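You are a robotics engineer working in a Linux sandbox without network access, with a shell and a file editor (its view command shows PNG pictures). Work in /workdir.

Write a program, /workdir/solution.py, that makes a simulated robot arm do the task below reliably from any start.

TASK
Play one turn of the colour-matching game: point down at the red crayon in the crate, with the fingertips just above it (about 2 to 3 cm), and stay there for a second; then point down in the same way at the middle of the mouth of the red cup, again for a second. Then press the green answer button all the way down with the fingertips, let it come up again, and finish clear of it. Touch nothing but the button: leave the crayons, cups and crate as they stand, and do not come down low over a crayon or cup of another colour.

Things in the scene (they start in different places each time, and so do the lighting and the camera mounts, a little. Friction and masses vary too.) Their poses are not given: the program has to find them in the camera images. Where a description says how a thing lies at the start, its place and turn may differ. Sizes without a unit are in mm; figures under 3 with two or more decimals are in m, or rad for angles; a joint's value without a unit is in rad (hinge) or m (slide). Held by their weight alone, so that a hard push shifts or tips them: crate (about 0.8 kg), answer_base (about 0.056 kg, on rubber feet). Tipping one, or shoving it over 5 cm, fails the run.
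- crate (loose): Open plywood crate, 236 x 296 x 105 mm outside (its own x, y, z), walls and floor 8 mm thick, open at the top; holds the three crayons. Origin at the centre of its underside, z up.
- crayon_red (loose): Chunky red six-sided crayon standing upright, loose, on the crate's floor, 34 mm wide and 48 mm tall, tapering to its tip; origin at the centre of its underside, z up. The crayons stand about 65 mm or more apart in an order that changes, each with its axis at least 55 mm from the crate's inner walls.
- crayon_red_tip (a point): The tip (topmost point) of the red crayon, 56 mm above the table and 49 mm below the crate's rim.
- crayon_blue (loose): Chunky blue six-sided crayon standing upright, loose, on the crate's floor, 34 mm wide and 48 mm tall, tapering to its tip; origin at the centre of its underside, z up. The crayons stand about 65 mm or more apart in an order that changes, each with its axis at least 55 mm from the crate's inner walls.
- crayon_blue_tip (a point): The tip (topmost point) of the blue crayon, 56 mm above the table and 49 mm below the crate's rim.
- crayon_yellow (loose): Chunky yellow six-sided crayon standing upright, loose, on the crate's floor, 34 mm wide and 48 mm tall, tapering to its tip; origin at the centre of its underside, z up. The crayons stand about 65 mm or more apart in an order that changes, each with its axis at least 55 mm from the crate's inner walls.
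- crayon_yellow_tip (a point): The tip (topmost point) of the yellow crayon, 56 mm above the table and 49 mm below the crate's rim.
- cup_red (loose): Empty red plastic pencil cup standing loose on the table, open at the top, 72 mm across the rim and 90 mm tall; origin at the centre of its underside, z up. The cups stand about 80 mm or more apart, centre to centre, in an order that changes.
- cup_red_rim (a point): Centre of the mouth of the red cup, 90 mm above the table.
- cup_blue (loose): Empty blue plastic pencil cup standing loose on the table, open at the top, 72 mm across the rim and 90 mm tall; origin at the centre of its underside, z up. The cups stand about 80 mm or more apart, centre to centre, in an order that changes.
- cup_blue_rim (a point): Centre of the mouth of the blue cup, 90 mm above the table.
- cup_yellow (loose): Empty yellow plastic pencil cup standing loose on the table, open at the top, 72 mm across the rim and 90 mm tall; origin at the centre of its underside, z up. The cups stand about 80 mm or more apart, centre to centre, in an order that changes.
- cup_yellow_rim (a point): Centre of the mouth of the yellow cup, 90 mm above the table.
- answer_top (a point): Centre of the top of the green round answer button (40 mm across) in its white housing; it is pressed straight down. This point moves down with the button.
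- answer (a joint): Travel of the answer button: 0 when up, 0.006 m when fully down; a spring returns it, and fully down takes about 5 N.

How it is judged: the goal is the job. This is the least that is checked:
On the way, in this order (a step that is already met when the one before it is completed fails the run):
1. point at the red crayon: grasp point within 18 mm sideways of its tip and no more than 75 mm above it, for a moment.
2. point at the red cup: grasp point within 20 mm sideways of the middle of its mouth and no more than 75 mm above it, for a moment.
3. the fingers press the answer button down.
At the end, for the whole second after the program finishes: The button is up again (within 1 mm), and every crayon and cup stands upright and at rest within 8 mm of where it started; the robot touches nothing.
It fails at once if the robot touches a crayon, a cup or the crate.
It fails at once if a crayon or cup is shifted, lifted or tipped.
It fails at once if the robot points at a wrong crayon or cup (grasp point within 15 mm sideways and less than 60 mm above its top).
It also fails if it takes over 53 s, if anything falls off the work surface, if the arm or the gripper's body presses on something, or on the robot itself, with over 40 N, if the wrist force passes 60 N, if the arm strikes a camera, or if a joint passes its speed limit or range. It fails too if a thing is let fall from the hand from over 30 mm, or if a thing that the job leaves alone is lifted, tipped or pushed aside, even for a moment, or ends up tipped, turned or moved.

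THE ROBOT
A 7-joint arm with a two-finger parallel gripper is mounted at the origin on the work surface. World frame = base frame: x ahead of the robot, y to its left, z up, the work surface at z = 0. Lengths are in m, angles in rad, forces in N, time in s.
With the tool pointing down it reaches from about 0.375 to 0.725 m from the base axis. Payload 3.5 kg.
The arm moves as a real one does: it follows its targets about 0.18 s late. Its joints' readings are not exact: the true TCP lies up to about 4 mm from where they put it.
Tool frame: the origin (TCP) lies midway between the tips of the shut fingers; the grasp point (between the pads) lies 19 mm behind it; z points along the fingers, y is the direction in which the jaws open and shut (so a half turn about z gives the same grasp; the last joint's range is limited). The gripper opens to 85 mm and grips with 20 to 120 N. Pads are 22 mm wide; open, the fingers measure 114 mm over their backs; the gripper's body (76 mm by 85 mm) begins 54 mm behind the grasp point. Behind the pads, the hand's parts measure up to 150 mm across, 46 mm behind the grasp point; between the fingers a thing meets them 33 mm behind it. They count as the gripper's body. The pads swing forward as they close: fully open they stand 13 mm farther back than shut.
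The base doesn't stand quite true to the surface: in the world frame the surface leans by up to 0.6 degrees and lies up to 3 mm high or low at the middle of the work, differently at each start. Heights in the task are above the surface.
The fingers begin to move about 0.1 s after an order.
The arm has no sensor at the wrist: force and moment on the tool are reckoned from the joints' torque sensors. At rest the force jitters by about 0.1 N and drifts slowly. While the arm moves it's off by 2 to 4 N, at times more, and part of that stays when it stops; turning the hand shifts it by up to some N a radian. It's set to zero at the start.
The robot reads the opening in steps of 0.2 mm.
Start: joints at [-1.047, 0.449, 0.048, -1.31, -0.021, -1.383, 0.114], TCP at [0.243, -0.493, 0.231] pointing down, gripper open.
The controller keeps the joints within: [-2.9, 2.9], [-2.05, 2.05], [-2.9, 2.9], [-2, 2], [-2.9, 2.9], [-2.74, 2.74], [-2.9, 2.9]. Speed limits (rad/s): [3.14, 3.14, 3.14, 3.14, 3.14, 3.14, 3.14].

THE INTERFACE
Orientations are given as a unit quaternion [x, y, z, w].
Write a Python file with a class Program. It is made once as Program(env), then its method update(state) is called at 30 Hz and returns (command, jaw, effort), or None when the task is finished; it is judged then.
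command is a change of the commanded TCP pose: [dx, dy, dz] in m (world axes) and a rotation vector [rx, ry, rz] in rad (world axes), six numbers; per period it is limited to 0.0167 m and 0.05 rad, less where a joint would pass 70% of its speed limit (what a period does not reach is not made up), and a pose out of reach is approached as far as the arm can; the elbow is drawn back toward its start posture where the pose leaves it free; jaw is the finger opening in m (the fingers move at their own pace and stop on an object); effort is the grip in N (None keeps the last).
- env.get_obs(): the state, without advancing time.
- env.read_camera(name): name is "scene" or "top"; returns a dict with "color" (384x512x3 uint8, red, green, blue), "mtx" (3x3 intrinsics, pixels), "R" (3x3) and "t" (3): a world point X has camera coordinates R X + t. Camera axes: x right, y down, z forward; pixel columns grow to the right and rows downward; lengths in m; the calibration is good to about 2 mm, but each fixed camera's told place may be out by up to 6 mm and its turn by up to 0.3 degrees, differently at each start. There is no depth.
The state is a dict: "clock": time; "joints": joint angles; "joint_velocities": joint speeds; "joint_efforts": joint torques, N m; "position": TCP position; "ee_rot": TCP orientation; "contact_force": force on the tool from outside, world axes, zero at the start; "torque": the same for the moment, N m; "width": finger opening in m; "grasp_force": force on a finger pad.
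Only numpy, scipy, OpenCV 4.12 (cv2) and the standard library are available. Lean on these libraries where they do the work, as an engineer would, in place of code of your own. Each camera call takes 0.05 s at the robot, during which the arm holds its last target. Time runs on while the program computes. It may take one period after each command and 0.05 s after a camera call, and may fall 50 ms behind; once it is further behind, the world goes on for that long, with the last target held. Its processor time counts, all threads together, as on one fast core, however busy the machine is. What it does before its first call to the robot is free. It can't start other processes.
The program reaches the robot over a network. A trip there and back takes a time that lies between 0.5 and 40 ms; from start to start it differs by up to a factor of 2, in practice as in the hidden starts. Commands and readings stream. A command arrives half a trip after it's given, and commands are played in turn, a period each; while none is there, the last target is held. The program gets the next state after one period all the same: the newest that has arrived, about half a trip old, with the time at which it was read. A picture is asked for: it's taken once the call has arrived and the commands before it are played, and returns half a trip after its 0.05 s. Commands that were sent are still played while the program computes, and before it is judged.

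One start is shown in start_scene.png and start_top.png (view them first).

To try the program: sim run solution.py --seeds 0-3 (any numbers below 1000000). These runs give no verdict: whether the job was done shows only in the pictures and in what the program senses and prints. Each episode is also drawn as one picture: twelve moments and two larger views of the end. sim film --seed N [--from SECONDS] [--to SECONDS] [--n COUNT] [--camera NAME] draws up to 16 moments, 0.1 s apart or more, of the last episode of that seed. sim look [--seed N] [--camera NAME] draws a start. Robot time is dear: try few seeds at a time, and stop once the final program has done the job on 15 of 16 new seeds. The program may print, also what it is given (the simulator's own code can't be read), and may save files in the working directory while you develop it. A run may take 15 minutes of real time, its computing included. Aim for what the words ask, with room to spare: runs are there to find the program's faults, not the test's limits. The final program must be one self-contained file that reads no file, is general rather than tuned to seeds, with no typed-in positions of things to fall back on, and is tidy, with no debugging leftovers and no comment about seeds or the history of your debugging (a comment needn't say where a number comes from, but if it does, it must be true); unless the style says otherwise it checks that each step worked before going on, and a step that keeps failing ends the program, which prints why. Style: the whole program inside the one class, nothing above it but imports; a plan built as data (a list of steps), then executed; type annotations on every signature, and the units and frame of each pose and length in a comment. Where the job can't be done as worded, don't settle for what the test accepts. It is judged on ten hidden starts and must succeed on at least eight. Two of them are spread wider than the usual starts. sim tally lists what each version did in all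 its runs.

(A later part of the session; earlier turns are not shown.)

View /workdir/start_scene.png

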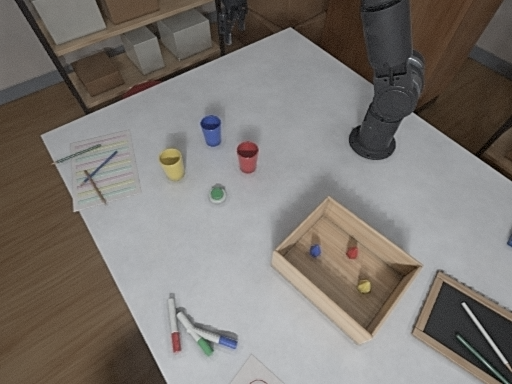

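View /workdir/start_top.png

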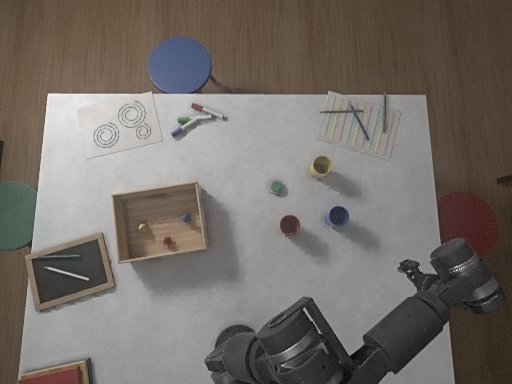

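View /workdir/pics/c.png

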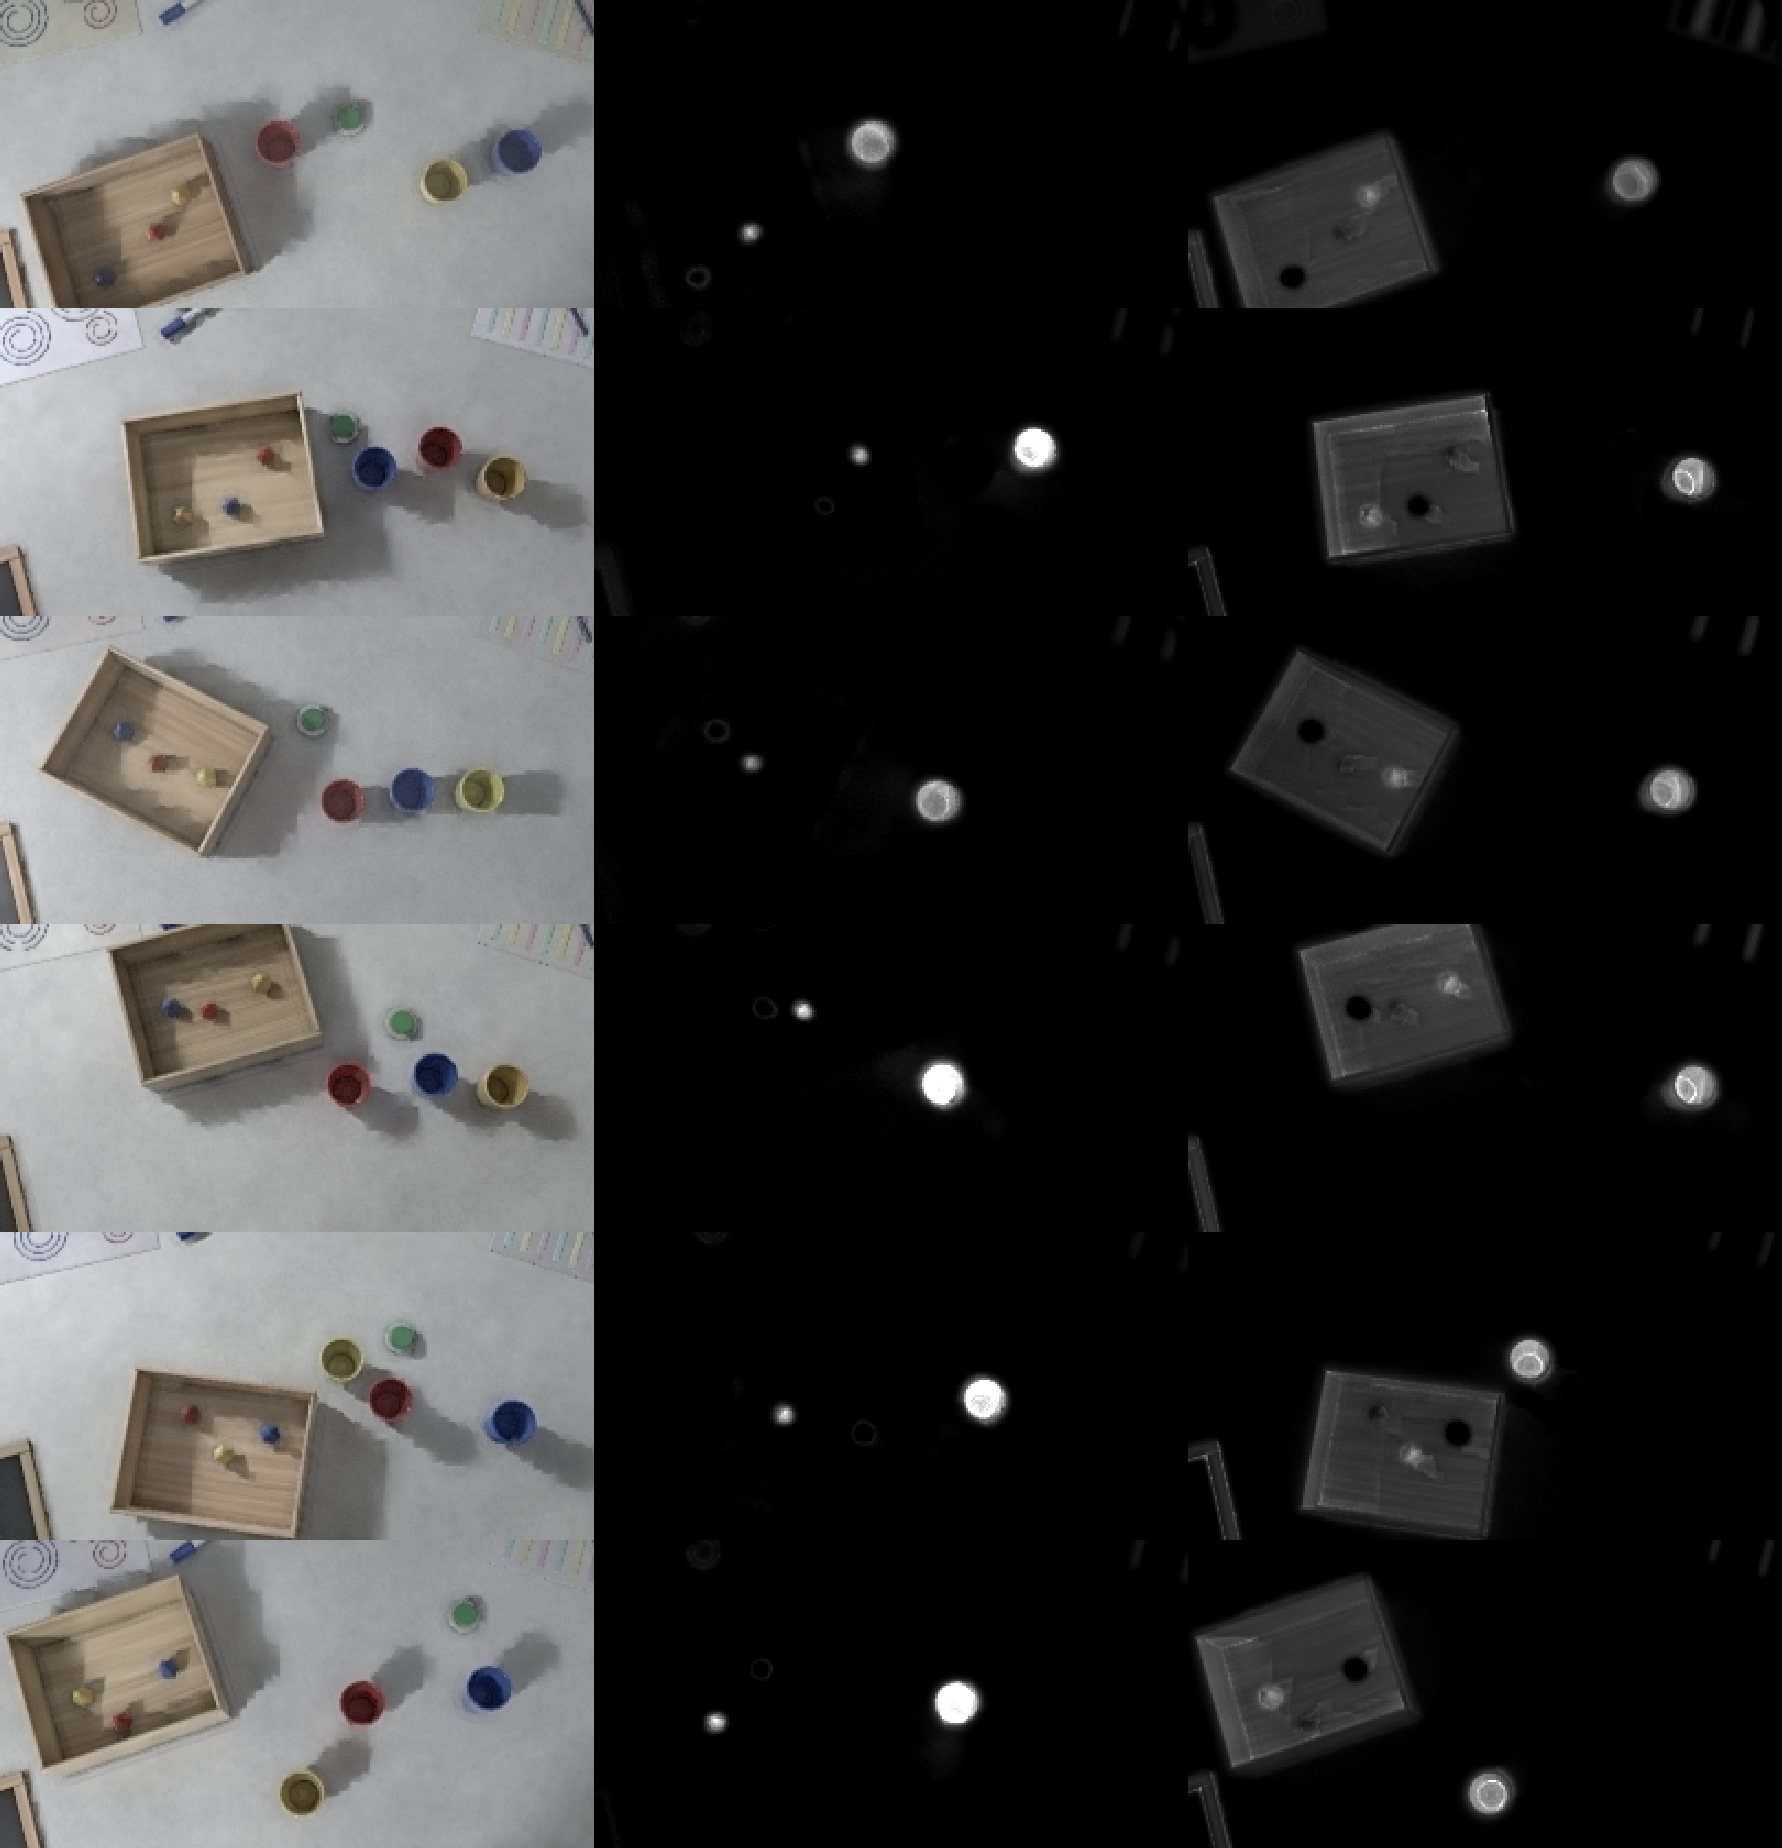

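```bash
cd /workdir; cat > per.py <<'E'
import cv2,numpy as np,pickle,glob,time
from scipy.optimize import least_squares
from scipy.special import ndtr
from scipy.spatial.transform import Rotation
def view(frames):
    v=dict(frames[0]); im=np.mean([f['color'] for f in frames],0).astype(np.float32)
    v['raw']=im
    g=np.array([[x,y,0] for x in np.linspace(.3,.75,20) for y in np.linspace(-.5,.5,40)])
    p=proj(v,g).round().astype(int); p=p[((p>=0)&(p<[512,384])).all(1)]
    im=im/np.median(im[p[:,1],p[:,0]],0)
    S=cv2.GaussianBlur(im.mean(2),(0,0),1.3)+.05
    r,g,b=(im/S[...,None]).transpose(2,0,1)
    v['s']=dict(red=r-g-np.maximum(g-b,0),blue=b-np.maximum(r,g),green=g-np.maximum(r,b),yellow=np.minimum(r,g)-b,wood=r-b)
    return v
def proj(v,P):
    q=(P@v['R'].T+v['t'])@v['mtx'].T
    return q[...,:2]/q[...,2:]
def lathe(prof):
    a=np.linspace(0,2*np.pi,24,endpoint=False)
    return np.array([[r*np.cos(t),r*np.sin(t),z] for r,z in prof for t in a])
def place(M,p):
    return Rotation.from_euler('z',p[2] if len(p)>2 else 0).apply(M)+[p[0],p[1],0]
def sd(v,P,px):
    q=proj(v,P); h=q[cv2.convexHull(q.astype(np.float32),returnPoints=False)[:,0]]
    e=np.roll(h,-1,0)-h; n=np.c_[e[:,1],-e[:,0]]/np.linalg.norm(e,axis=1)[:,None]
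    return (px@n.T-(n*h).sum(1)).max(1)
CELL=.003; O=np.array([0.05,-.8]); N=(300,534)
def rect(v,c,z):
    X,Y=np.meshgrid(O[0]+CELL*np.arange(N[0]),O[1]+CELL*np.arange(N[1]),indexing='ij')
    q=proj(v,np.dstack([X,Y,X*0+z])).astype(np.float32)
    return cv2.remap(v['s'][c],q[...,0],q[...,1],cv2.INTER_LINEAR),np.dstack([X,Y])
def boxd(xy,p):
    l=(xy-p[:2])@np.array([[np.cos(p[2]),-np.sin(p[2])],[np.sin(p[2]),np.cos(p[2])]])
    d=np.abs(l)-[.118,.148]
    return np.linalg.norm(np.maximum(d,0),axis=-1)+np.minimum(d.max(-1),0)
def kern(d,w):
    i=d<0;o=(d>0)&(d<w)
    return (i/i.sum()-o/o.sum()).astype(np.float32)
def grid(r):
    a=np.arange(-int(r/CELL),int(r/CELL)+1)*CELL
    return np.dstack(np.meshgrid(a,a,indexing='ij'))
def fit(v,c,M,p0,hide=(),shape=None):
    q=proj(v,place(M,p0)); lo=np.maximum(q.min(0)-8,0).astype(int);hi=np.minimum(q.max(0)+8,[511,383]).astype(int)
    px=np.mgrid[lo[0]:hi[0]+1,lo[1]:hi[1]+1].reshape(2,-1).T
    d=sd(v,place(M,p0),px); k=np.abs(d)<8
    for H in hide:k&=sd(v,H,px)>2
    vis=(k&(d<0)).sum()/max(1,((d<0)&(d>-8)).sum())
    px=px[k];s=v['s'][c][px[:,1],px[:,0]]
    p=np.r_[p0,0]
    for it in range(2):
        d=sd(v,place(M,p[:-1]),px)
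        lev=np.percentile(s[d<-1],40); y=np.clip(s/lev,0,1)
        f=lambda p:np.r_[ndtr((p[-1]-sd(v,place(M,p[:-1]),px))/1.1)-y,p[-1]*.5]
        r=least_squares(f,p,x_scale=[.003,.003,.03,1] if len(p)==4 else [.003,.003,1],loss='soft_l1',f_scale=.2,diff_step=None,xtol=1e-4,ftol=1e-4);p=r.x
    return p[:-1],dict(grow=p[-1],lev=lev,rms=np.sqrt(np.mean(r.fun**2)),vis=vis)
CRATE=np.array([[x,y,z] for x in(-.118,.118) for y in(-.148,.148) for z in(0,.105)])
CUP=lathe([(.028,0),(.036,.09)]);CRAY=lathe([(.016,.008),(.016,.032),(.003,.056)]);BUT=lathe([(.02,.02),(.02,.026)])
def run(d):
    V={n:view(d[n]) for n in('top','scene')};T=V['top']
    im,XY=rect(T,'wood',.09);im=np.clip(im/.2,0,1);R=np.linalg.norm(XY,axis=2);best=(-9,)
    g=grid(.22)
    for a in np.arange(0,np.pi,.07):
        m=cv2.filter2D(im,-1,kern(boxd(g,np.r_[0,0,a]),.03));m[(R<.3)|(R>.8)]=-1
        i=np.unravel_index(m.argmax(),m.shape)
        if m[i]>best[0]:best=(m[i],np.r_[XY[i],a])
    P={'crate':best[1]};sc={'crate':best[0]};Ms={'crate':('wood',CRATE)}
    bd=boxd(XY,P['crate'])
    for n,c,M,r,z in[('crayon','red',CRAY,.016,.025),('button','green',BUT,.02,.025)]+[(c,c,CUP,.036,.07) for c in('red','blue','yellow')]:
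        im,_=rect(T,c,z);m=cv2.filter2D(np.maximum(im,0),-1,kern(np.linalg.norm(grid(r+.015),axis=2)-r,.012))
        m[(R<.3)|(R>.77)|((bd>-.03) if n=='crayon' else (bd<.015))]=-1
        i=np.unravel_index(m.argmax(),m.shape);P[n]=XY[i];sc[n]=m[i];Ms[n]=(c,M)
        m[np.linalg.norm(XY-XY[i],axis=2)<.05]=-1;sc[n+'2']=m.max()
    out={};info={}
    for vn,v in V.items():
        C=-v['R'].T@v['t']
        for n,(c,M) in Ms.items():
            hide=[place(Ms[o][1],P[o]) for o in Ms if o!=n and 'crayon' not in(o,n) and o!='button']
            out[vn,n],info[vn,n]=fit(v,c,M,P[n],hide)
            if vn=='top':P[n]=out[vn,n]
    return V,Ms,out,info,sc
if __name__=='__main__':
    tiles=[];D=[]
    for f in sorted(glob.glob('data/s*.pkl')):
        t=time.time();V,Ms,out,info,sc=run(pickle.load(open(f,'rb')))
        print(f[6:9],'%.1fs'%(time.time()-t),' '.join(f'{k}:{x:.2f}' for k,x in sc.items()))
        print('   diff',' '.join(f"{n}:{np.round((out['scene',n]-out['top',n])*1e3,1)}" for n in Ms))
        for vn in V:print('   ',vn,' '.join('%s g%.1f l%.2f e%.2f v%.1f|'%(n,*info[vn,n].values()) for n in Ms))
        D.append([(out['scene',n]-out['top',n])[:2] for n in Ms])
        for vn,v in V.items():
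            im=cv2.resize(v['raw'].astype(np.uint8),None,fx=4,fy=4,interpolation=cv2.INTER_CUBIC)
            for n,(c,M) in Ms.items():
                h=cv2.convexHull(((proj(v,place(M,out[vn,n]))+.5)*4-.5).round().astype(np.int32));cv2.polylines(im,[h],True,(0,255,255),1)
            cv2.imwrite(f'pics/o_{f[6:9]}_{vn}.png',im[:,:,::-1][300:1300,400:1700])
    D=np.array(D)*1e3;print(D.mean(0),D.std(0),(D-D.mean(1,keepdims=True)).std(0))
E
OMP_NUM_THREADS=1 python3 per.py
```

```text
000 2.2s crate:0.76 crayon:0.29 crayon2:0.01 button:0.16 button2:0.00 red:0.58 red2:0.03 blue:0.40 blue2:0.02 yellow:0.27 yellow2:0.06
   diff crate:[-15.5  -3.5  -3.8] crayon:[-15.3  -3.2] button:[-9.3 -1.1] red:[-12.5  -3. ] blue:[-13.2  -5.5] yellow:[-10.5  -2. ]
    top crate g-0.1 l0.20 e0.09 v1.0| crayon g-0.2 l0.31 e0.03 v1.0| button g-0.4 l0.20 e0.02 v1.0| red g-0.8 l0.67 e0.08 v1.0| blue g-0.6 l0.55 e0.08 v1.0| yellow g-0.0 l0.31 e0.08 v1.0|
    scene crate g-0.2 l0.21 e0.13 v1.0| crayon g-0.4 l0.43 e0.05 v1.0| button g-0.5 l0.19 e0.03 v1.0| red g-0.4 l0.58 e0.08 v1.0| blue g-0.1 l0.43 e0.11 v1.0| yellow g-0.2 l0.34 e0.06 v1.0|
001 2.2s crate:0.73 crayon:0.34 crayon2:0.00 button:0.16 button2:0.03 red:0.63 red2:0.02 blue:0.40 blue2:0.01 yellow:0.30 yellow2:0.07
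   diff crate:[ 6.3 -7.7  2.6] crayon:[ 7.2 -6.4] button:[10.7 -2.4] red:[ 7.  -2.8] blue:[ 6.7 -6.4] yellow:[ 7.2 -4.9]
    top crate g-0.6 l0.24 e0.08 v1.0| crayon g-0.6 l0.40 e0.03 v1.0| button g0.0 l0.23 e0.03 v1.0| red g-1.0 l0.65 e0.10 v1.0| blue g-0.7 l0.50 e0.06 v1.0| yellow g-0.6 l0.41 e0.07 v1.0|
    scene crate g-0.6 l0.20 e0.08 v1.0| crayon g-1.1 l0.39 e0.04 v1.0| button g-0.2 l0.32 e0.04 v1.0| red g-0.8 l0.73 e0.06 v1.0| blue g-0.4 l0.47 e0.08 v1.0| yellow g-0.3 l0.38 e0.07 v1.0|
002 2.2s crate:0.80 crayon:0.27 crayon2:0.01 button:0.17 button2:0.01 red:0.53 red2:0.04 blue:0.38 blue2:0.01 yellow:0.26 yellow2:0.07
   diff crate:[-9.   2.8 -3. ] crayon:[-9.6  3. ] button:[-6.4  9.9] red:[-4.4 15.7] blue:[-8.2  5.3] yellow:[-6.3  9.7]
    top crate g-0.5 l0.27 e0.07 v1.0| crayon g-0.6 l0.31 e0.04 v1.0| button g-0.2 l0.23 e0.03 v1.0| red g-0.8 l0.61 e0.08 v1.0| blue g-0.6 l0.50 e0.07 v1.0| yellow g-0.3 l0.36 e0.09 v1.0|
    scene crate g-0.3 l0.20 e0.10 v1.0| crayon g-1.1 l0.26 e0.05 v1.0| button g-0.4 l0.29 e0.03 v1.0| red g-0.9 l0.74 e0.05 v1.0| blue g-0.6 l0.46 e0.10 v1.0| yellow g-0.3 l0.38 e0.06 v1.0|
003 2.0s crate:0.81 crayon:0.29 crayon2:0.02 button:0.18 button2:0.00 red:0.50 red2:0.03 blue:0.41 blue2:0.02 yellow:0.24 yellow2:0.06
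   diff crate:[1.5 4.2 2.8] crayon:[0.7 5.1] button:[4.  8.3] red:[1.5 6. ] blue:[1.2 7.3] yellow:[3.8 8.1]
    top crate g-0.6 l0.21 e0.08 v1.0| crayon g-0.3 l0.36 e0.03 v1.0| button g-0.2 l0.22 e0.02 v1.0| red g-0.8 l0.64 e0.06 v1.0| blue g-0.6 l0.51 e0.10 v1.0| yellow g-0.5 l0.32 e0.06 v1.0|
    scene crate g-0.3 l0.14 e0.07 v1.0| crayon g-0.8 l0.49 e0.04 v1.0| button g-0.3 l0.27 e0.03 v1.0| red g-0.5 l0.65 e0.08 v1.0| blue g-0.5 l0.53 e0.09 v1.0| yellow g-0.3 l0.33 e0.06 v1.0|
004 2.0s crate:0.84 crayon:0.22 crayon2:0.00 button:0.17 button2:0.01 red:0.52 red2:0.01 blue:0.38 blue2:0.05 yellow:0.27 yellow2:0.06
   diff crate:[-3.9  0.3  4.1] crayon:[-0.4  0.9] button:[3.5 3.8] red:[-1.  -2.9] blue:[-0.5 -5.1] yellow:[ 1.1 -1.6]
    top crate g-0.7 l0.22 e0.08 v1.0| crayon g-0.8 l0.24 e0.06 v1.0| button g-0.3 l0.22 e0.02 v1.0| red g-0.8 l0.65 e0.06 v1.0| blue g-0.6 l0.50 e0.10 v1.0| yellow g-0.6 l0.32 e0.08 v1.0|
    scene crate g-0.7 l0.19 e0.15 v1.0| crayon g-1.0 l0.32 e0.05 v1.0| button g-0.5 l0.23 e0.02 v1.0| red g-0.5 l0.59 e0.08 v1.0| blue g-0.3 l0.46 e0.10 v1.0| yellow g-0.3 l0.33 e0.05 v1.0|
005 2.0s crate:0.84 crayon:0.22 crayon2:0.02 button:0.18 button2:0.03 red:0.54 red2:0.02 blue:0.42 blue2:0.03 yellow:0.27 yellow2:0.06
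   diff crate:[-0.9 -4.1 10.1] crayon:[ 1.7 -0.9] button:[6.1 2.4] red:[ 1.8 -2. ] blue:[ 2.5 -3.4] yellow:[ 4.7 -0.5]
    top crate g-0.8 l0.24 e0.08 v1.0| crayon g-0.5 l0.26 e0.03 v1.0| button g-0.3 l0.23 e0.02 v1.0| red g-1.0 l0.62 e0.08 v1.0| blue g-0.6 l0.54 e0.06 v1.0| yellow g-0.5 l0.33 e0.09 v1.0|
    scene crate g-0.5 l0.24 e0.10 v1.0| crayon g-0.8 l0.51 e0.04 v1.0| button g-0.4 l0.29 e0.03 v1.0| red g-0.6 l0.68 e0.06 v1.0| blue g-0.3 l0.52 e0.07 v1.0| yellow g-0.1 l0.38 e0.07 v1.0|
006 2.0s crate:0.77 crayon:0.21 crayon2:0.02 button:0.13 button2:0.02 red:0.25 red2:0.03 blue:0.17 blue2:0.03 yellow:0.16 yellow2:0.05
   diff crate:[ 4.4  2.2 -2.6] crayon:[4.  1.8] button:[7.5 4.7] red:[3.9 1.7] blue:[3.1 1.8] yellow:[3.3 2.5]
    top crate g-0.2 l0.25 e0.09 v1.0| crayon g-0.3 l0.25 e0.04 v1.0| button g0.0 l0.18 e0.04 v1.0| red g0.4 l0.35 e0.07 v1.0| blue g0.2 l0.24 e0.07 v1.0| yellow g0.2 l0.23 e0.07 v1.0|
    scene crate g0.3 l0.22 e0.09 v1.0| crayon g-0.6 l0.39 e0.04 v1.0| button g-0.1 l0.24 e0.03 v1.0| red g-0.1 l0.46 e0.10 v1.0| blue g-0.6 l0.45 e0.07 v1.0| yellow g-0.1 l0.33 e0.07 v1.0|
007 2.1s crate:0.79 crayon:0.30 crayon2:0.02 button:0.17 button2:0.00 red:0.52 red2:0.01 blue:0.46 blue2:0.04 yellow:0.28 yellow2:0.07
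   diff crate:[-5.5  1.3 -3.7] crayon:[-2.9  1.7] button:[-1.4  5.8] red:[-4.1  1.1] blue:[-4.6  4.8] yellow:[-3.6  7.3]
    top crate g-0.8 l0.23 e0.08 v1.0| crayon g-0.1 l0.40 e0.06 v1.0| button g-0.3 l0.23 e0.02 v1.0| red g-0.5 l0.67 e0.07 v1.0| blue g-0.6 l0.57 e0.09 v1.0| yellow g-0.5 l0.34 e0.07 v1.0|
    scene crate g-0.5 l0.25 e0.16 v1.0| crayon g-0.4 l0.50 e0.07 v1.0| button g-0.3 l0.23 e0.03 v1.0| red g-0.4 l0.58 e0.09 v1.0| blue g-0.5 l0.50 e0.07 v0.6| yellow g-0.4 l0.32 e0.06 v0.6|
008 2.0s crate:0.78 crayon:0.26 crayon2:0.01 button:0.17 button2:0.00 red:0.56 red2:0.02 blue:0.37 blue2:0.03 yellow:0.27 yellow2:0.07
   diff crate:[ 5.8  2.1 -0.7] crayon:[4.3 1.8] button:[7.1 5.2] red:[2.3 2.3] blue:[3.5 1.6] yellow:[2.6 2.5]
    top crate g-0.3 l0.23 e0.09 v1.0| crayon g-0.6 l0.29 e0.03 v1.0| button g-0.0 l0.24 e0.04 v1.0| red g-0.7 l0.68 e0.05 v1.0| blue g-0.8 l0.48 e0.06 v1.0| yellow g-0.1 l0.36 e0.10 v1.0|
    scene crate g-0.5 l0.17 e0.08 v1.0| crayon g-0.8 l0.39 e0.05 v1.0| button g-0.1 l0.23 e0.03 v1.0| red g-0.9 l0.56 e0.07 v0.8| blue g-0.5 l0.37 e0.09 v0.9| yellow g-0.1 l0.33 e0.07 v0.9|
009 2.0s crate:0.80 crayon:0.22 crayon2:0.02 button:0.15 button2:0.01 red:0.49 red2:0.03 blue:0.36 blue2:0.02 yellow:0.24 yellow2:0.05
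   diff crate:[-8.8  2.2 -2.6] crayon:[-10.2   2.6] button:[-7.1  5. ] red:[-9.4  4.6] blue:[-9.5  0.2] yellow:[-9.7  1. ]
    top crate g-0.1 l0.22 e0.11 v1.0| crayon g-0.4 l0.26 e0.03 v1.0| button g-0.3 l0.19 e0.03 v1.0| red g-0.8 l0.57 e0.08 v1.0| blue g-0.3 l0.48 e0.07 v1.0| yellow g-0.4 l0.30 e0.10 v1.0|
    scene crate g-0.5 l0.16 e0.08 v1.0| crayon g-0.8 l0.46 e0.04 v1.0| button g-0.6 l0.29 e0.03 v0.9| red g-0.7 l0.62 e0.05 v0.8| blue g-0.5 l0.54 e0.08 v1.0| yellow g-0.5 l0.33 e0.05 v0.8|
010 2.2s crate:0.78 crayon:0.16 crayon2:0.01 button:0.12 button2:0.00 red:0.26 red2:0.02 blue:0.25 blue2:0.02 yellow:0.24 yellow2:0.05
   diff crate:[-2.8  3.4 -4.8] crayon:[-0.3  3.7] button:[2.9 6.6] red:[0.1 3.8] blue:[1.1 2.8] yellow:[1.5 3.4]
    top crate g-0.2 l0.18 e0.10 v1.0| crayon g-0.5 l0.19 e0.03 v1.0| button g-0.3 l0.16 e0.03 v1.0| red g-0.0 l0.34 e0.06 v1.0| blue g0.0 l0.35 e0.07 v1.0| yellow g-0.2 l0.34 e0.08 v1.0|
    scene crate g-0.4 l0.18 e0.11 v1.0| crayon g-0.9 l0.34 e0.04 v1.0| button g-0.3 l0.18 e0.03 v1.0| red g-0.5 l0.45 e0.09 v1.0| blue g-0.5 l0.39 e0.08 v1.0| yellow g-0.2 l0.32 e0.06 v1.0|
011 2.1s crate:0.79 crayon:0.25 crayon2:0.01 button:0.17 button2:0.01 red:0.45 red2:0.02 blue:0.45 blue2:0.07 yellow:0.27 yellow2:0.06
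   diff crate:[ 5.2 -2.4 -3. ] crayon:[5.9 0.1] button:[8.  4.5] red:[ 4.6 -2.3] blue:[ 4.8 -0.5] yellow:[ 6.5 -0.9]
    top crate g-0.7 l0.21 e0.08 v1.0| crayon g-0.4 l0.29 e0.03 v1.0| button g-0.0 l0.22 e0.03 v1.0| red g-0.7 l0.57 e0.07 v1.0| blue g-0.6 l0.56 e0.08 v1.0| yellow g-0.3 l0.38 e0.10 v1.0|
    scene crate g-0.7 l0.21 e0.09 v1.0| crayon g-0.9 l0.47 e0.05 v1.0| button g-0.2 l0.27 e0.04 v1.0| red g-0.7 l0.66 e0.09 v1.0| blue g-0.3 l0.59 e0.06 v1.0| yellow g-0.1 l0.40 e0.08 v1.0|
012 2.1s crate:0.72 crayon:0.27 crayon2:0.01 button:0.17 button2:0.02 red:0.56 red2:0.04 blue:0.43 blue2:0.02 yellow:0.29 yellow2:0.06
   diff crate:[ 0.1 -3.6  2.1] crayon:[ 2.6 -1.5] button:[ 2.3 -0.5] red:[-2.8 -4. ] blue:[-0.2 -3. ] yellow:[-0.5 -3.4]
    top crate g-0.2 l0.23 e0.09 v1.0| crayon g-0.5 l0.29 e0.03 v1.0| button g-0.3 l0.21 e0.02 v1.0| red g-1.0 l0.62 e0.07 v1.0| blue g-0.8 l0.52 e0.10 v1.0| yellow g-0.6 l0.37 e0.08 v1.0|
    scene crate g-0.7 l0.23 e0.07 v1.0| crayon g-0.9 l0.46 e0.04 v1.0| button g-0.4 l0.27 e0.04 v1.0| red g-0.5 l0.61 e0.09 v1.0| blue g-0.5 l0.54 e0.08 v1.0| yellow g0.2 l0.29 e0.09 v1.0|
013 2.0s crate:0.71 crayon:0.23 crayon2:0.03 button:0.14 button2:0.02 red:0.26 red2:0.02 blue:0.20 blue2:0.01 yellow:0.17 yellow2:0.06
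   diff crate:[-6.3 -3.9 -0.3] crayon:[-7.6 -3.1] button:[-5.9  1.1] red:[-9.1 -2.4] blue:[-7.9 -1.3] yellow:[-7.7 -3.6]
    top crate g-0.1 l0.24 e0.12 v1.0| crayon g-0.1 l0.32 e0.06 v1.0| button g-0.0 l0.20 e0.04 v1.0| red g-0.1 l0.35 e0.07 v1.0| blue g0.1 l0.27 e0.09 v1.0| yellow g0.1 l0.25 e0.07 v1.0|
    scene crate g-0.3 l0.27 e0.10 v1.0| crayon g-0.6 l0.61 e0.04 v1.0| button g-0.2 l0.29 e0.03 v1.0| red g-0.6 l0.72 e0.07 v1.0| blue g-0.5 l0.52 e0.06 v1.0| yellow g-0.1 l0.36 e0.07 v1.0|
014 2.2s crate:0.73 crayon:0.28 crayon2:0.01 button:0.19 button2:0.02 red:0.52 red2:0.01 blue:0.46 blue2:0.02 yellow:0.25 yellow2:0.08
   diff crate:[ -2.   -1.  -10.6] crayon:[ 2.8 -0.2] button:[4.4 4.4] red:[ 0.9 -1.5] blue:[1.  1.2] yellow:[2.5 0.9]
    top crate g-0.3 l0.22 e0.12 v1.0| crayon g-0.5 l0.32 e0.04 v1.0| button g-0.1 l0.27 e0.04 v1.0| red g-0.4 l0.70 e0.07 v1.0| blue g-0.9 l0.55 e0.07 v1.0| yellow g-0.1 l0.34 e0.09 v1.0|
    scene crate g-0.1 l0.19 e0.13 v1.0| crayon g-0.8 l0.41 e0.03 v1.0| button g-0.1 l0.24 e0.03 v1.0| red g-0.4 l0.53 e0.07 v1.0| blue g-0.5 l0.37 e0.06 v0.9| yellow g-0.3 l0.31 e0.06 v0.9|
015 2.3s crate:0.77 crayon:0.19 crayon2:0.03 button:0.13 button2:0.02 red:0.22 red2:0.01 blue:0.20 blue2:0.01 yellow:0.18 yellow2:0.05
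   diff crate:[-3.6 -4.   0.6] crayon:[ 0.5 -1.6] button:[2.4 6.7] red:[-0.6  2.7] blue:[-0.2 -1.5] yellow:[1. 6.]
    top crate g-0.7 l0.20 e0.09 v1.0| crayon g-0.3 l0.23 e0.03 v1.0| button g-0.1 l0.17 e0.03 v1.0| red g-0.2 l0.29 e0.09 v1.0| blue g0.0 l0.30 e0.08 v1.0| yellow g-0.0 l0.27 e0.08 v1.0|
    scene crate g-0.8 l0.25 e0.07 v1.0| crayon g-0.8 l0.44 e0.03 v1.0| button g-0.4 l0.28 e0.03 v1.0| red g-0.7 l0.65 e0.07 v1.0| blue g-0.4 l0.48 e0.07 v1.0| yellow g-0.3 l0.41 e0.06 v1.0|
016 2.2s crate:0.78 crayon:0.31 crayon2:0.01 button:0.16 button2:0.02 red:0.59 red2:0.03 blue:0.42 blue2:0.05 yellow:0.29 yellow2:0.06
   diff crate:[ 5.3 10.7 -0.8] crayon:[ 4.5 10.4] button:[ 5.2 16. ] red:[ 2.7 15.9] blue:[ 3.9 10.5] yellow:[ 4.2 12.2]
    top crate g-0.4 l0.21 e0.07 v1.0| crayon g-0.3 l0.38 e0.03 v1.0| button g-0.4 l0.19 e0.02 v1.0| red g-0.9 l0.63 e0.09 v1.0| blue g-0.6 l0.56 e0.07 v1.0| yellow g-0.4 l0.38 e0.07 v1.0|
    scene crate g-0.4 l0.18 e0.07 v1.0| crayon g-0.7 l0.55 e0.04 v1.0| button g-0.6 l0.25 e0.03 v1.0| red g-0.6 l0.76 e0.05 v1.0| blue g-0.4 l0.53 e0.07 v1.0| yellow g-0.2 l0.38 e0.06 v1.0|
017 2.2s crate:0.83 crayon:0.21 crayon2:0.02 button:0.16 button2:0.01 red:0.25 red2:0.01 blue:0.16 blue2:0.04 yellow:0.16 yellow2:0.06
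   diff crate:[ 8.1 -6.5 -2. ] crayon:[ 9.  -5.9] button:[14.3 -2.1] red:[11.  -4.3] blue:[10.5 -4.9] yellow:[12.8 -3.2]
    top crate g-0.6 l0.21 e0.07 v1.0| crayon g-0.2 l0.26 e0.03 v1.0| button g0.2 l0.22 e0.04 v1.0| red g0.2 l0.32 e0.07 v1.0| blue g0.5 l0.23 e0.08 v1.0| yellow g0.3 l0.23 e0.10 v1.0|
    scene crate g0.1 l0.21 e0.10 v1.0| crayon g-0.5 l0.57 e0.04 v1.0| button g0.0 l0.31 e0.04 v1.0| red g-0.8 l0.72 e0.07 v1.0| blue g-0.5 l0.47 e0.10 v1.0| yellow g-0.2 l0.39 e0.08 v1.0|
018 2.3s crate:0.76 crayon:0.26 crayon2:0.01 button:0.17 button2:0.02 red:0.48 red2:0.03 blue:0.45 blue2:0.02 yellow:0.26 yellow2:0.05
   diff crate:[ 2.7 -0.5 -4.4] crayon:[ 0.1 -0.2] button:[2.3 4.7] red:[-2.1 -1.5] blue:[0.9 2.6] yellow:[-0.1  1.1]
    top crate g-0.3 l0.26 e0.11 v1.0| crayon g-0.3 l0.32 e0.03 v1.0| button g-0.1 l0.23 e0.03 v1.0| red g-0.6 l0.60 e0.06 v1.0| blue g-0.6 l0.55 e0.07 v1.0| yellow g-0.5 l0.37 e0.08 v1.0|
    scene crate g0.0 l0.16 e0.09 v1.0| crayon g-0.8 l0.29 e0.04 v1.0| button g-0.2 l0.26 e0.03 v1.0| red g-0.9 l0.52 e0.06 v0.8| blue g-0.5 l0.64 e0.06 v1.0| yellow g-0.1 l0.33 e0.07 v0.8|
019 2.7s crate:0.75 crayon:0.12 crayon2:0.00 button:0.16 button2:0.01 red:0.44 red2:0.01 blue:0.40 blue2:0.01 yellow:0.18 yellow2:0.06
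   diff crate:[-7.5 -3.7 -8. ] crayon:[-7. -2.] button:[-4.2 -0.1] red:[-7.  -0.8] blue:[-7.3 -1.3] yellow:[-6.3 -2.8]
    top crate g-0.5 l0.18 e0.08 v1.0| crayon g-1.1 l0.12 e0.07 v1.0| button g-0.4 l0.19 e0.02 v1.0| red g-0.6 l0.53 e0.08 v1.0| blue g-0.6 l0.48 e0.11 v1.0| yellow g-0.2 l0.23 e0.05 v1.0|
    scene crate g-0.4 l0.20 e0.10 v1.0| crayon g-1.2 l0.34 e0.05 v1.0| button g-0.6 l0.26 e0.03 v1.0| red g-0.6 l0.71 e0.06 v1.0| blue g-0.4 l0.57 e0.09 v1.0| yellow g-0.4 l0.33 e0.06 v1.0|
020 2.5s crate:0.81 crayon:0.23 crayon2:0.01 button:0.16 button2:0.00 red:0.32 red2:0.03 blue:0.42 blue2:0.03 yellow:0.11 yellow2:0.05
   diff crate:[  0.7  -0.6 -11.4] crayon:[1.6 0.4] button:[1.4 2. ] red:[-1.2  1.2] blue:[0.4 1. ] yellow:[-1.4  1.9]
    top crate g-0.5 l0.25 e0.11 v1.0| crayon g-0.5 l0.28 e0.03 v1.0| button g-0.2 l0.21 e0.03 v1.0| red g-0.2 l0.40 e0.07 v1.0| blue g-0.8 l0.56 e0.06 v1.0| yellow g0.6 l0.18 e0.10 v1.0|
    scene crate g-0.3 l0.16 e0.12 v1.0| crayon g-0.8 l0.43 e0.04 v1.0| button g-0.3 l0.25 e0.03 v1.0| red g-0.7 l0.71 e0.07 v1.0| blue g-0.6 l0.51 e0.09 v1.0| yellow g0.1 l0.36 e0.07 v1.0|
021 2.2s crate:0.78 crayon:0.11 crayon2:0.02 button:0.11 button2:0.01 red:0.22 red2:0.02 blue:0.30 blue2:0.03 yellow:0.18 yellow2:0.06
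   diff crate:[-7.4 -7.7  0.4] crayon:[-8.4 -7.9] button:[-5.2 -6.2] red:[-8.2 -8.5] blue:[-10.1  -8. ] yellow:[-8.6 -6.5]
    top crate g-0.2 l0.19 e0.12 v1.0| crayon g-0.9 l0.12 e0.04 v1.0| button g-0.4 l0.14 e0.02 v1.0| red g0.0 l0.29 e0.05 v1.0| blue g-0.5 l0.40 e0.08 v1.0| yellow g-0.3 l0.25 e0.07 v1.0|
    scene crate g0.0 l0.22 e0.11 v1.0| crayon g-1.1 l0.41 e0.05 v1.0| button g-0.4 l0.26 e0.03 v1.0| red g-0.5 l0.60 e0.08 v1.0| blue g-0.7 l0.50 e0.12 v0.9| yellow g-0.1 l0.34 e0.07 v0.9|
022 2.3s crate:0.75 crayon:0.29 crayon2:0.01 button:0.17 button2:0.01 red:0.54 red2:0.02 blue:0.46 blue2:0.06 yellow:0.25 yellow2:0.06
   diff crate:[-4.6  3.8 -7.4] crayon:[-3.5  6.1] button:[-2.2 12.3] red:[-5.2  7.5] blue:[-5.6  9.7] yellow:[-3.6  5.8]
    top crate g-0.5 l0.19 e0.10 v1.0| crayon g-0.6 l0.34 e0.04 v1.0| button g-0.3 l0.22 e0.02 v1.0| red g-0.8 l0.67 e0.05 v1.0| blue g-0.8 l0.54 e0.09 v1.0| yellow g-0.7 l0.34 e0.07 v1.0|
    scene crate g-0.1 l0.18 e0.14 v1.0| crayon g-0.7 l0.29 e0.04 v1.0| button g-0.3 l0.20 e0.02 v1.0| red g-0.4 l0.35 e0.08 v1.0| blue g-0.5 l0.39 e0.08 v1.0| yellow g-0.2 l0.24 e0.07 v1.0|
023 2.5s crate:0.77 crayon:0.24 crayon2:0.01 button:0.16 button2:0.01 red:0.54 red2:0.01 blue:0.43 blue2:0.02 yellow:0.26 yellow2:0.07
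   diff crate:[-5.6  5.  -7.5] crayon:[-5.4  6.7] button:[-3.3  9.4] red:[-6.   7.3] blue:[-6.6  5.8] yellow:[-5.5  5.9]
    top crate g-0.8 l0.21 e0.14 v1.0| crayon g-0.5 l0.27 e0.03 v1.0| button g-0.3 l0.20 e0.02 v1.0| red g-0.8 l0.67 e0.08 v1.0| blue g-0.6 l0.58 e0.08 v1.0| yellow g-0.5 l0.34 e0.07 v1.0|
    scene crate g-0.2 l0.23 e0.14 v1.0| crayon g-1.0 l0.37 e0.05 v1.0| button g-0.4 l0.24 e0.03 v1.0| red g-0.5 l0.59 e0.07 v1.0| blue g-0.4 l0.48 e0.09 v0.9| yellow g-0.2 l0.31 e0.08 v0.9|
[[-1.80235267 -0.4652366 ]
 [-1.06787005  0.4688454 ]
 [ 1.55366092  4.17713064]
 [-1.56285389  1.41300484]
 [-1.42575637  0.56675352]
 [-0.52890411  1.61802953]] [[5.84670175 4.36780808]
 [6.0302014  4.19148823]
 [5.91927981 4.89097401]
 [5.49663815 5.78234237]
 [5.85576415 4.87563913]
 [5.80573743 4.78739928]] [[1.75527475 1.44534171]
 [1.10894665 1.30105331]
 [0.77385402 1.13458815]
 [1.09879783 2.20785618]
 [0.58835315 1.53944744]
 [1.10427781 1.51340755]]
```

View /workdir/pics/o_009_scene.png

View /workdir/pics/o_019_top.png

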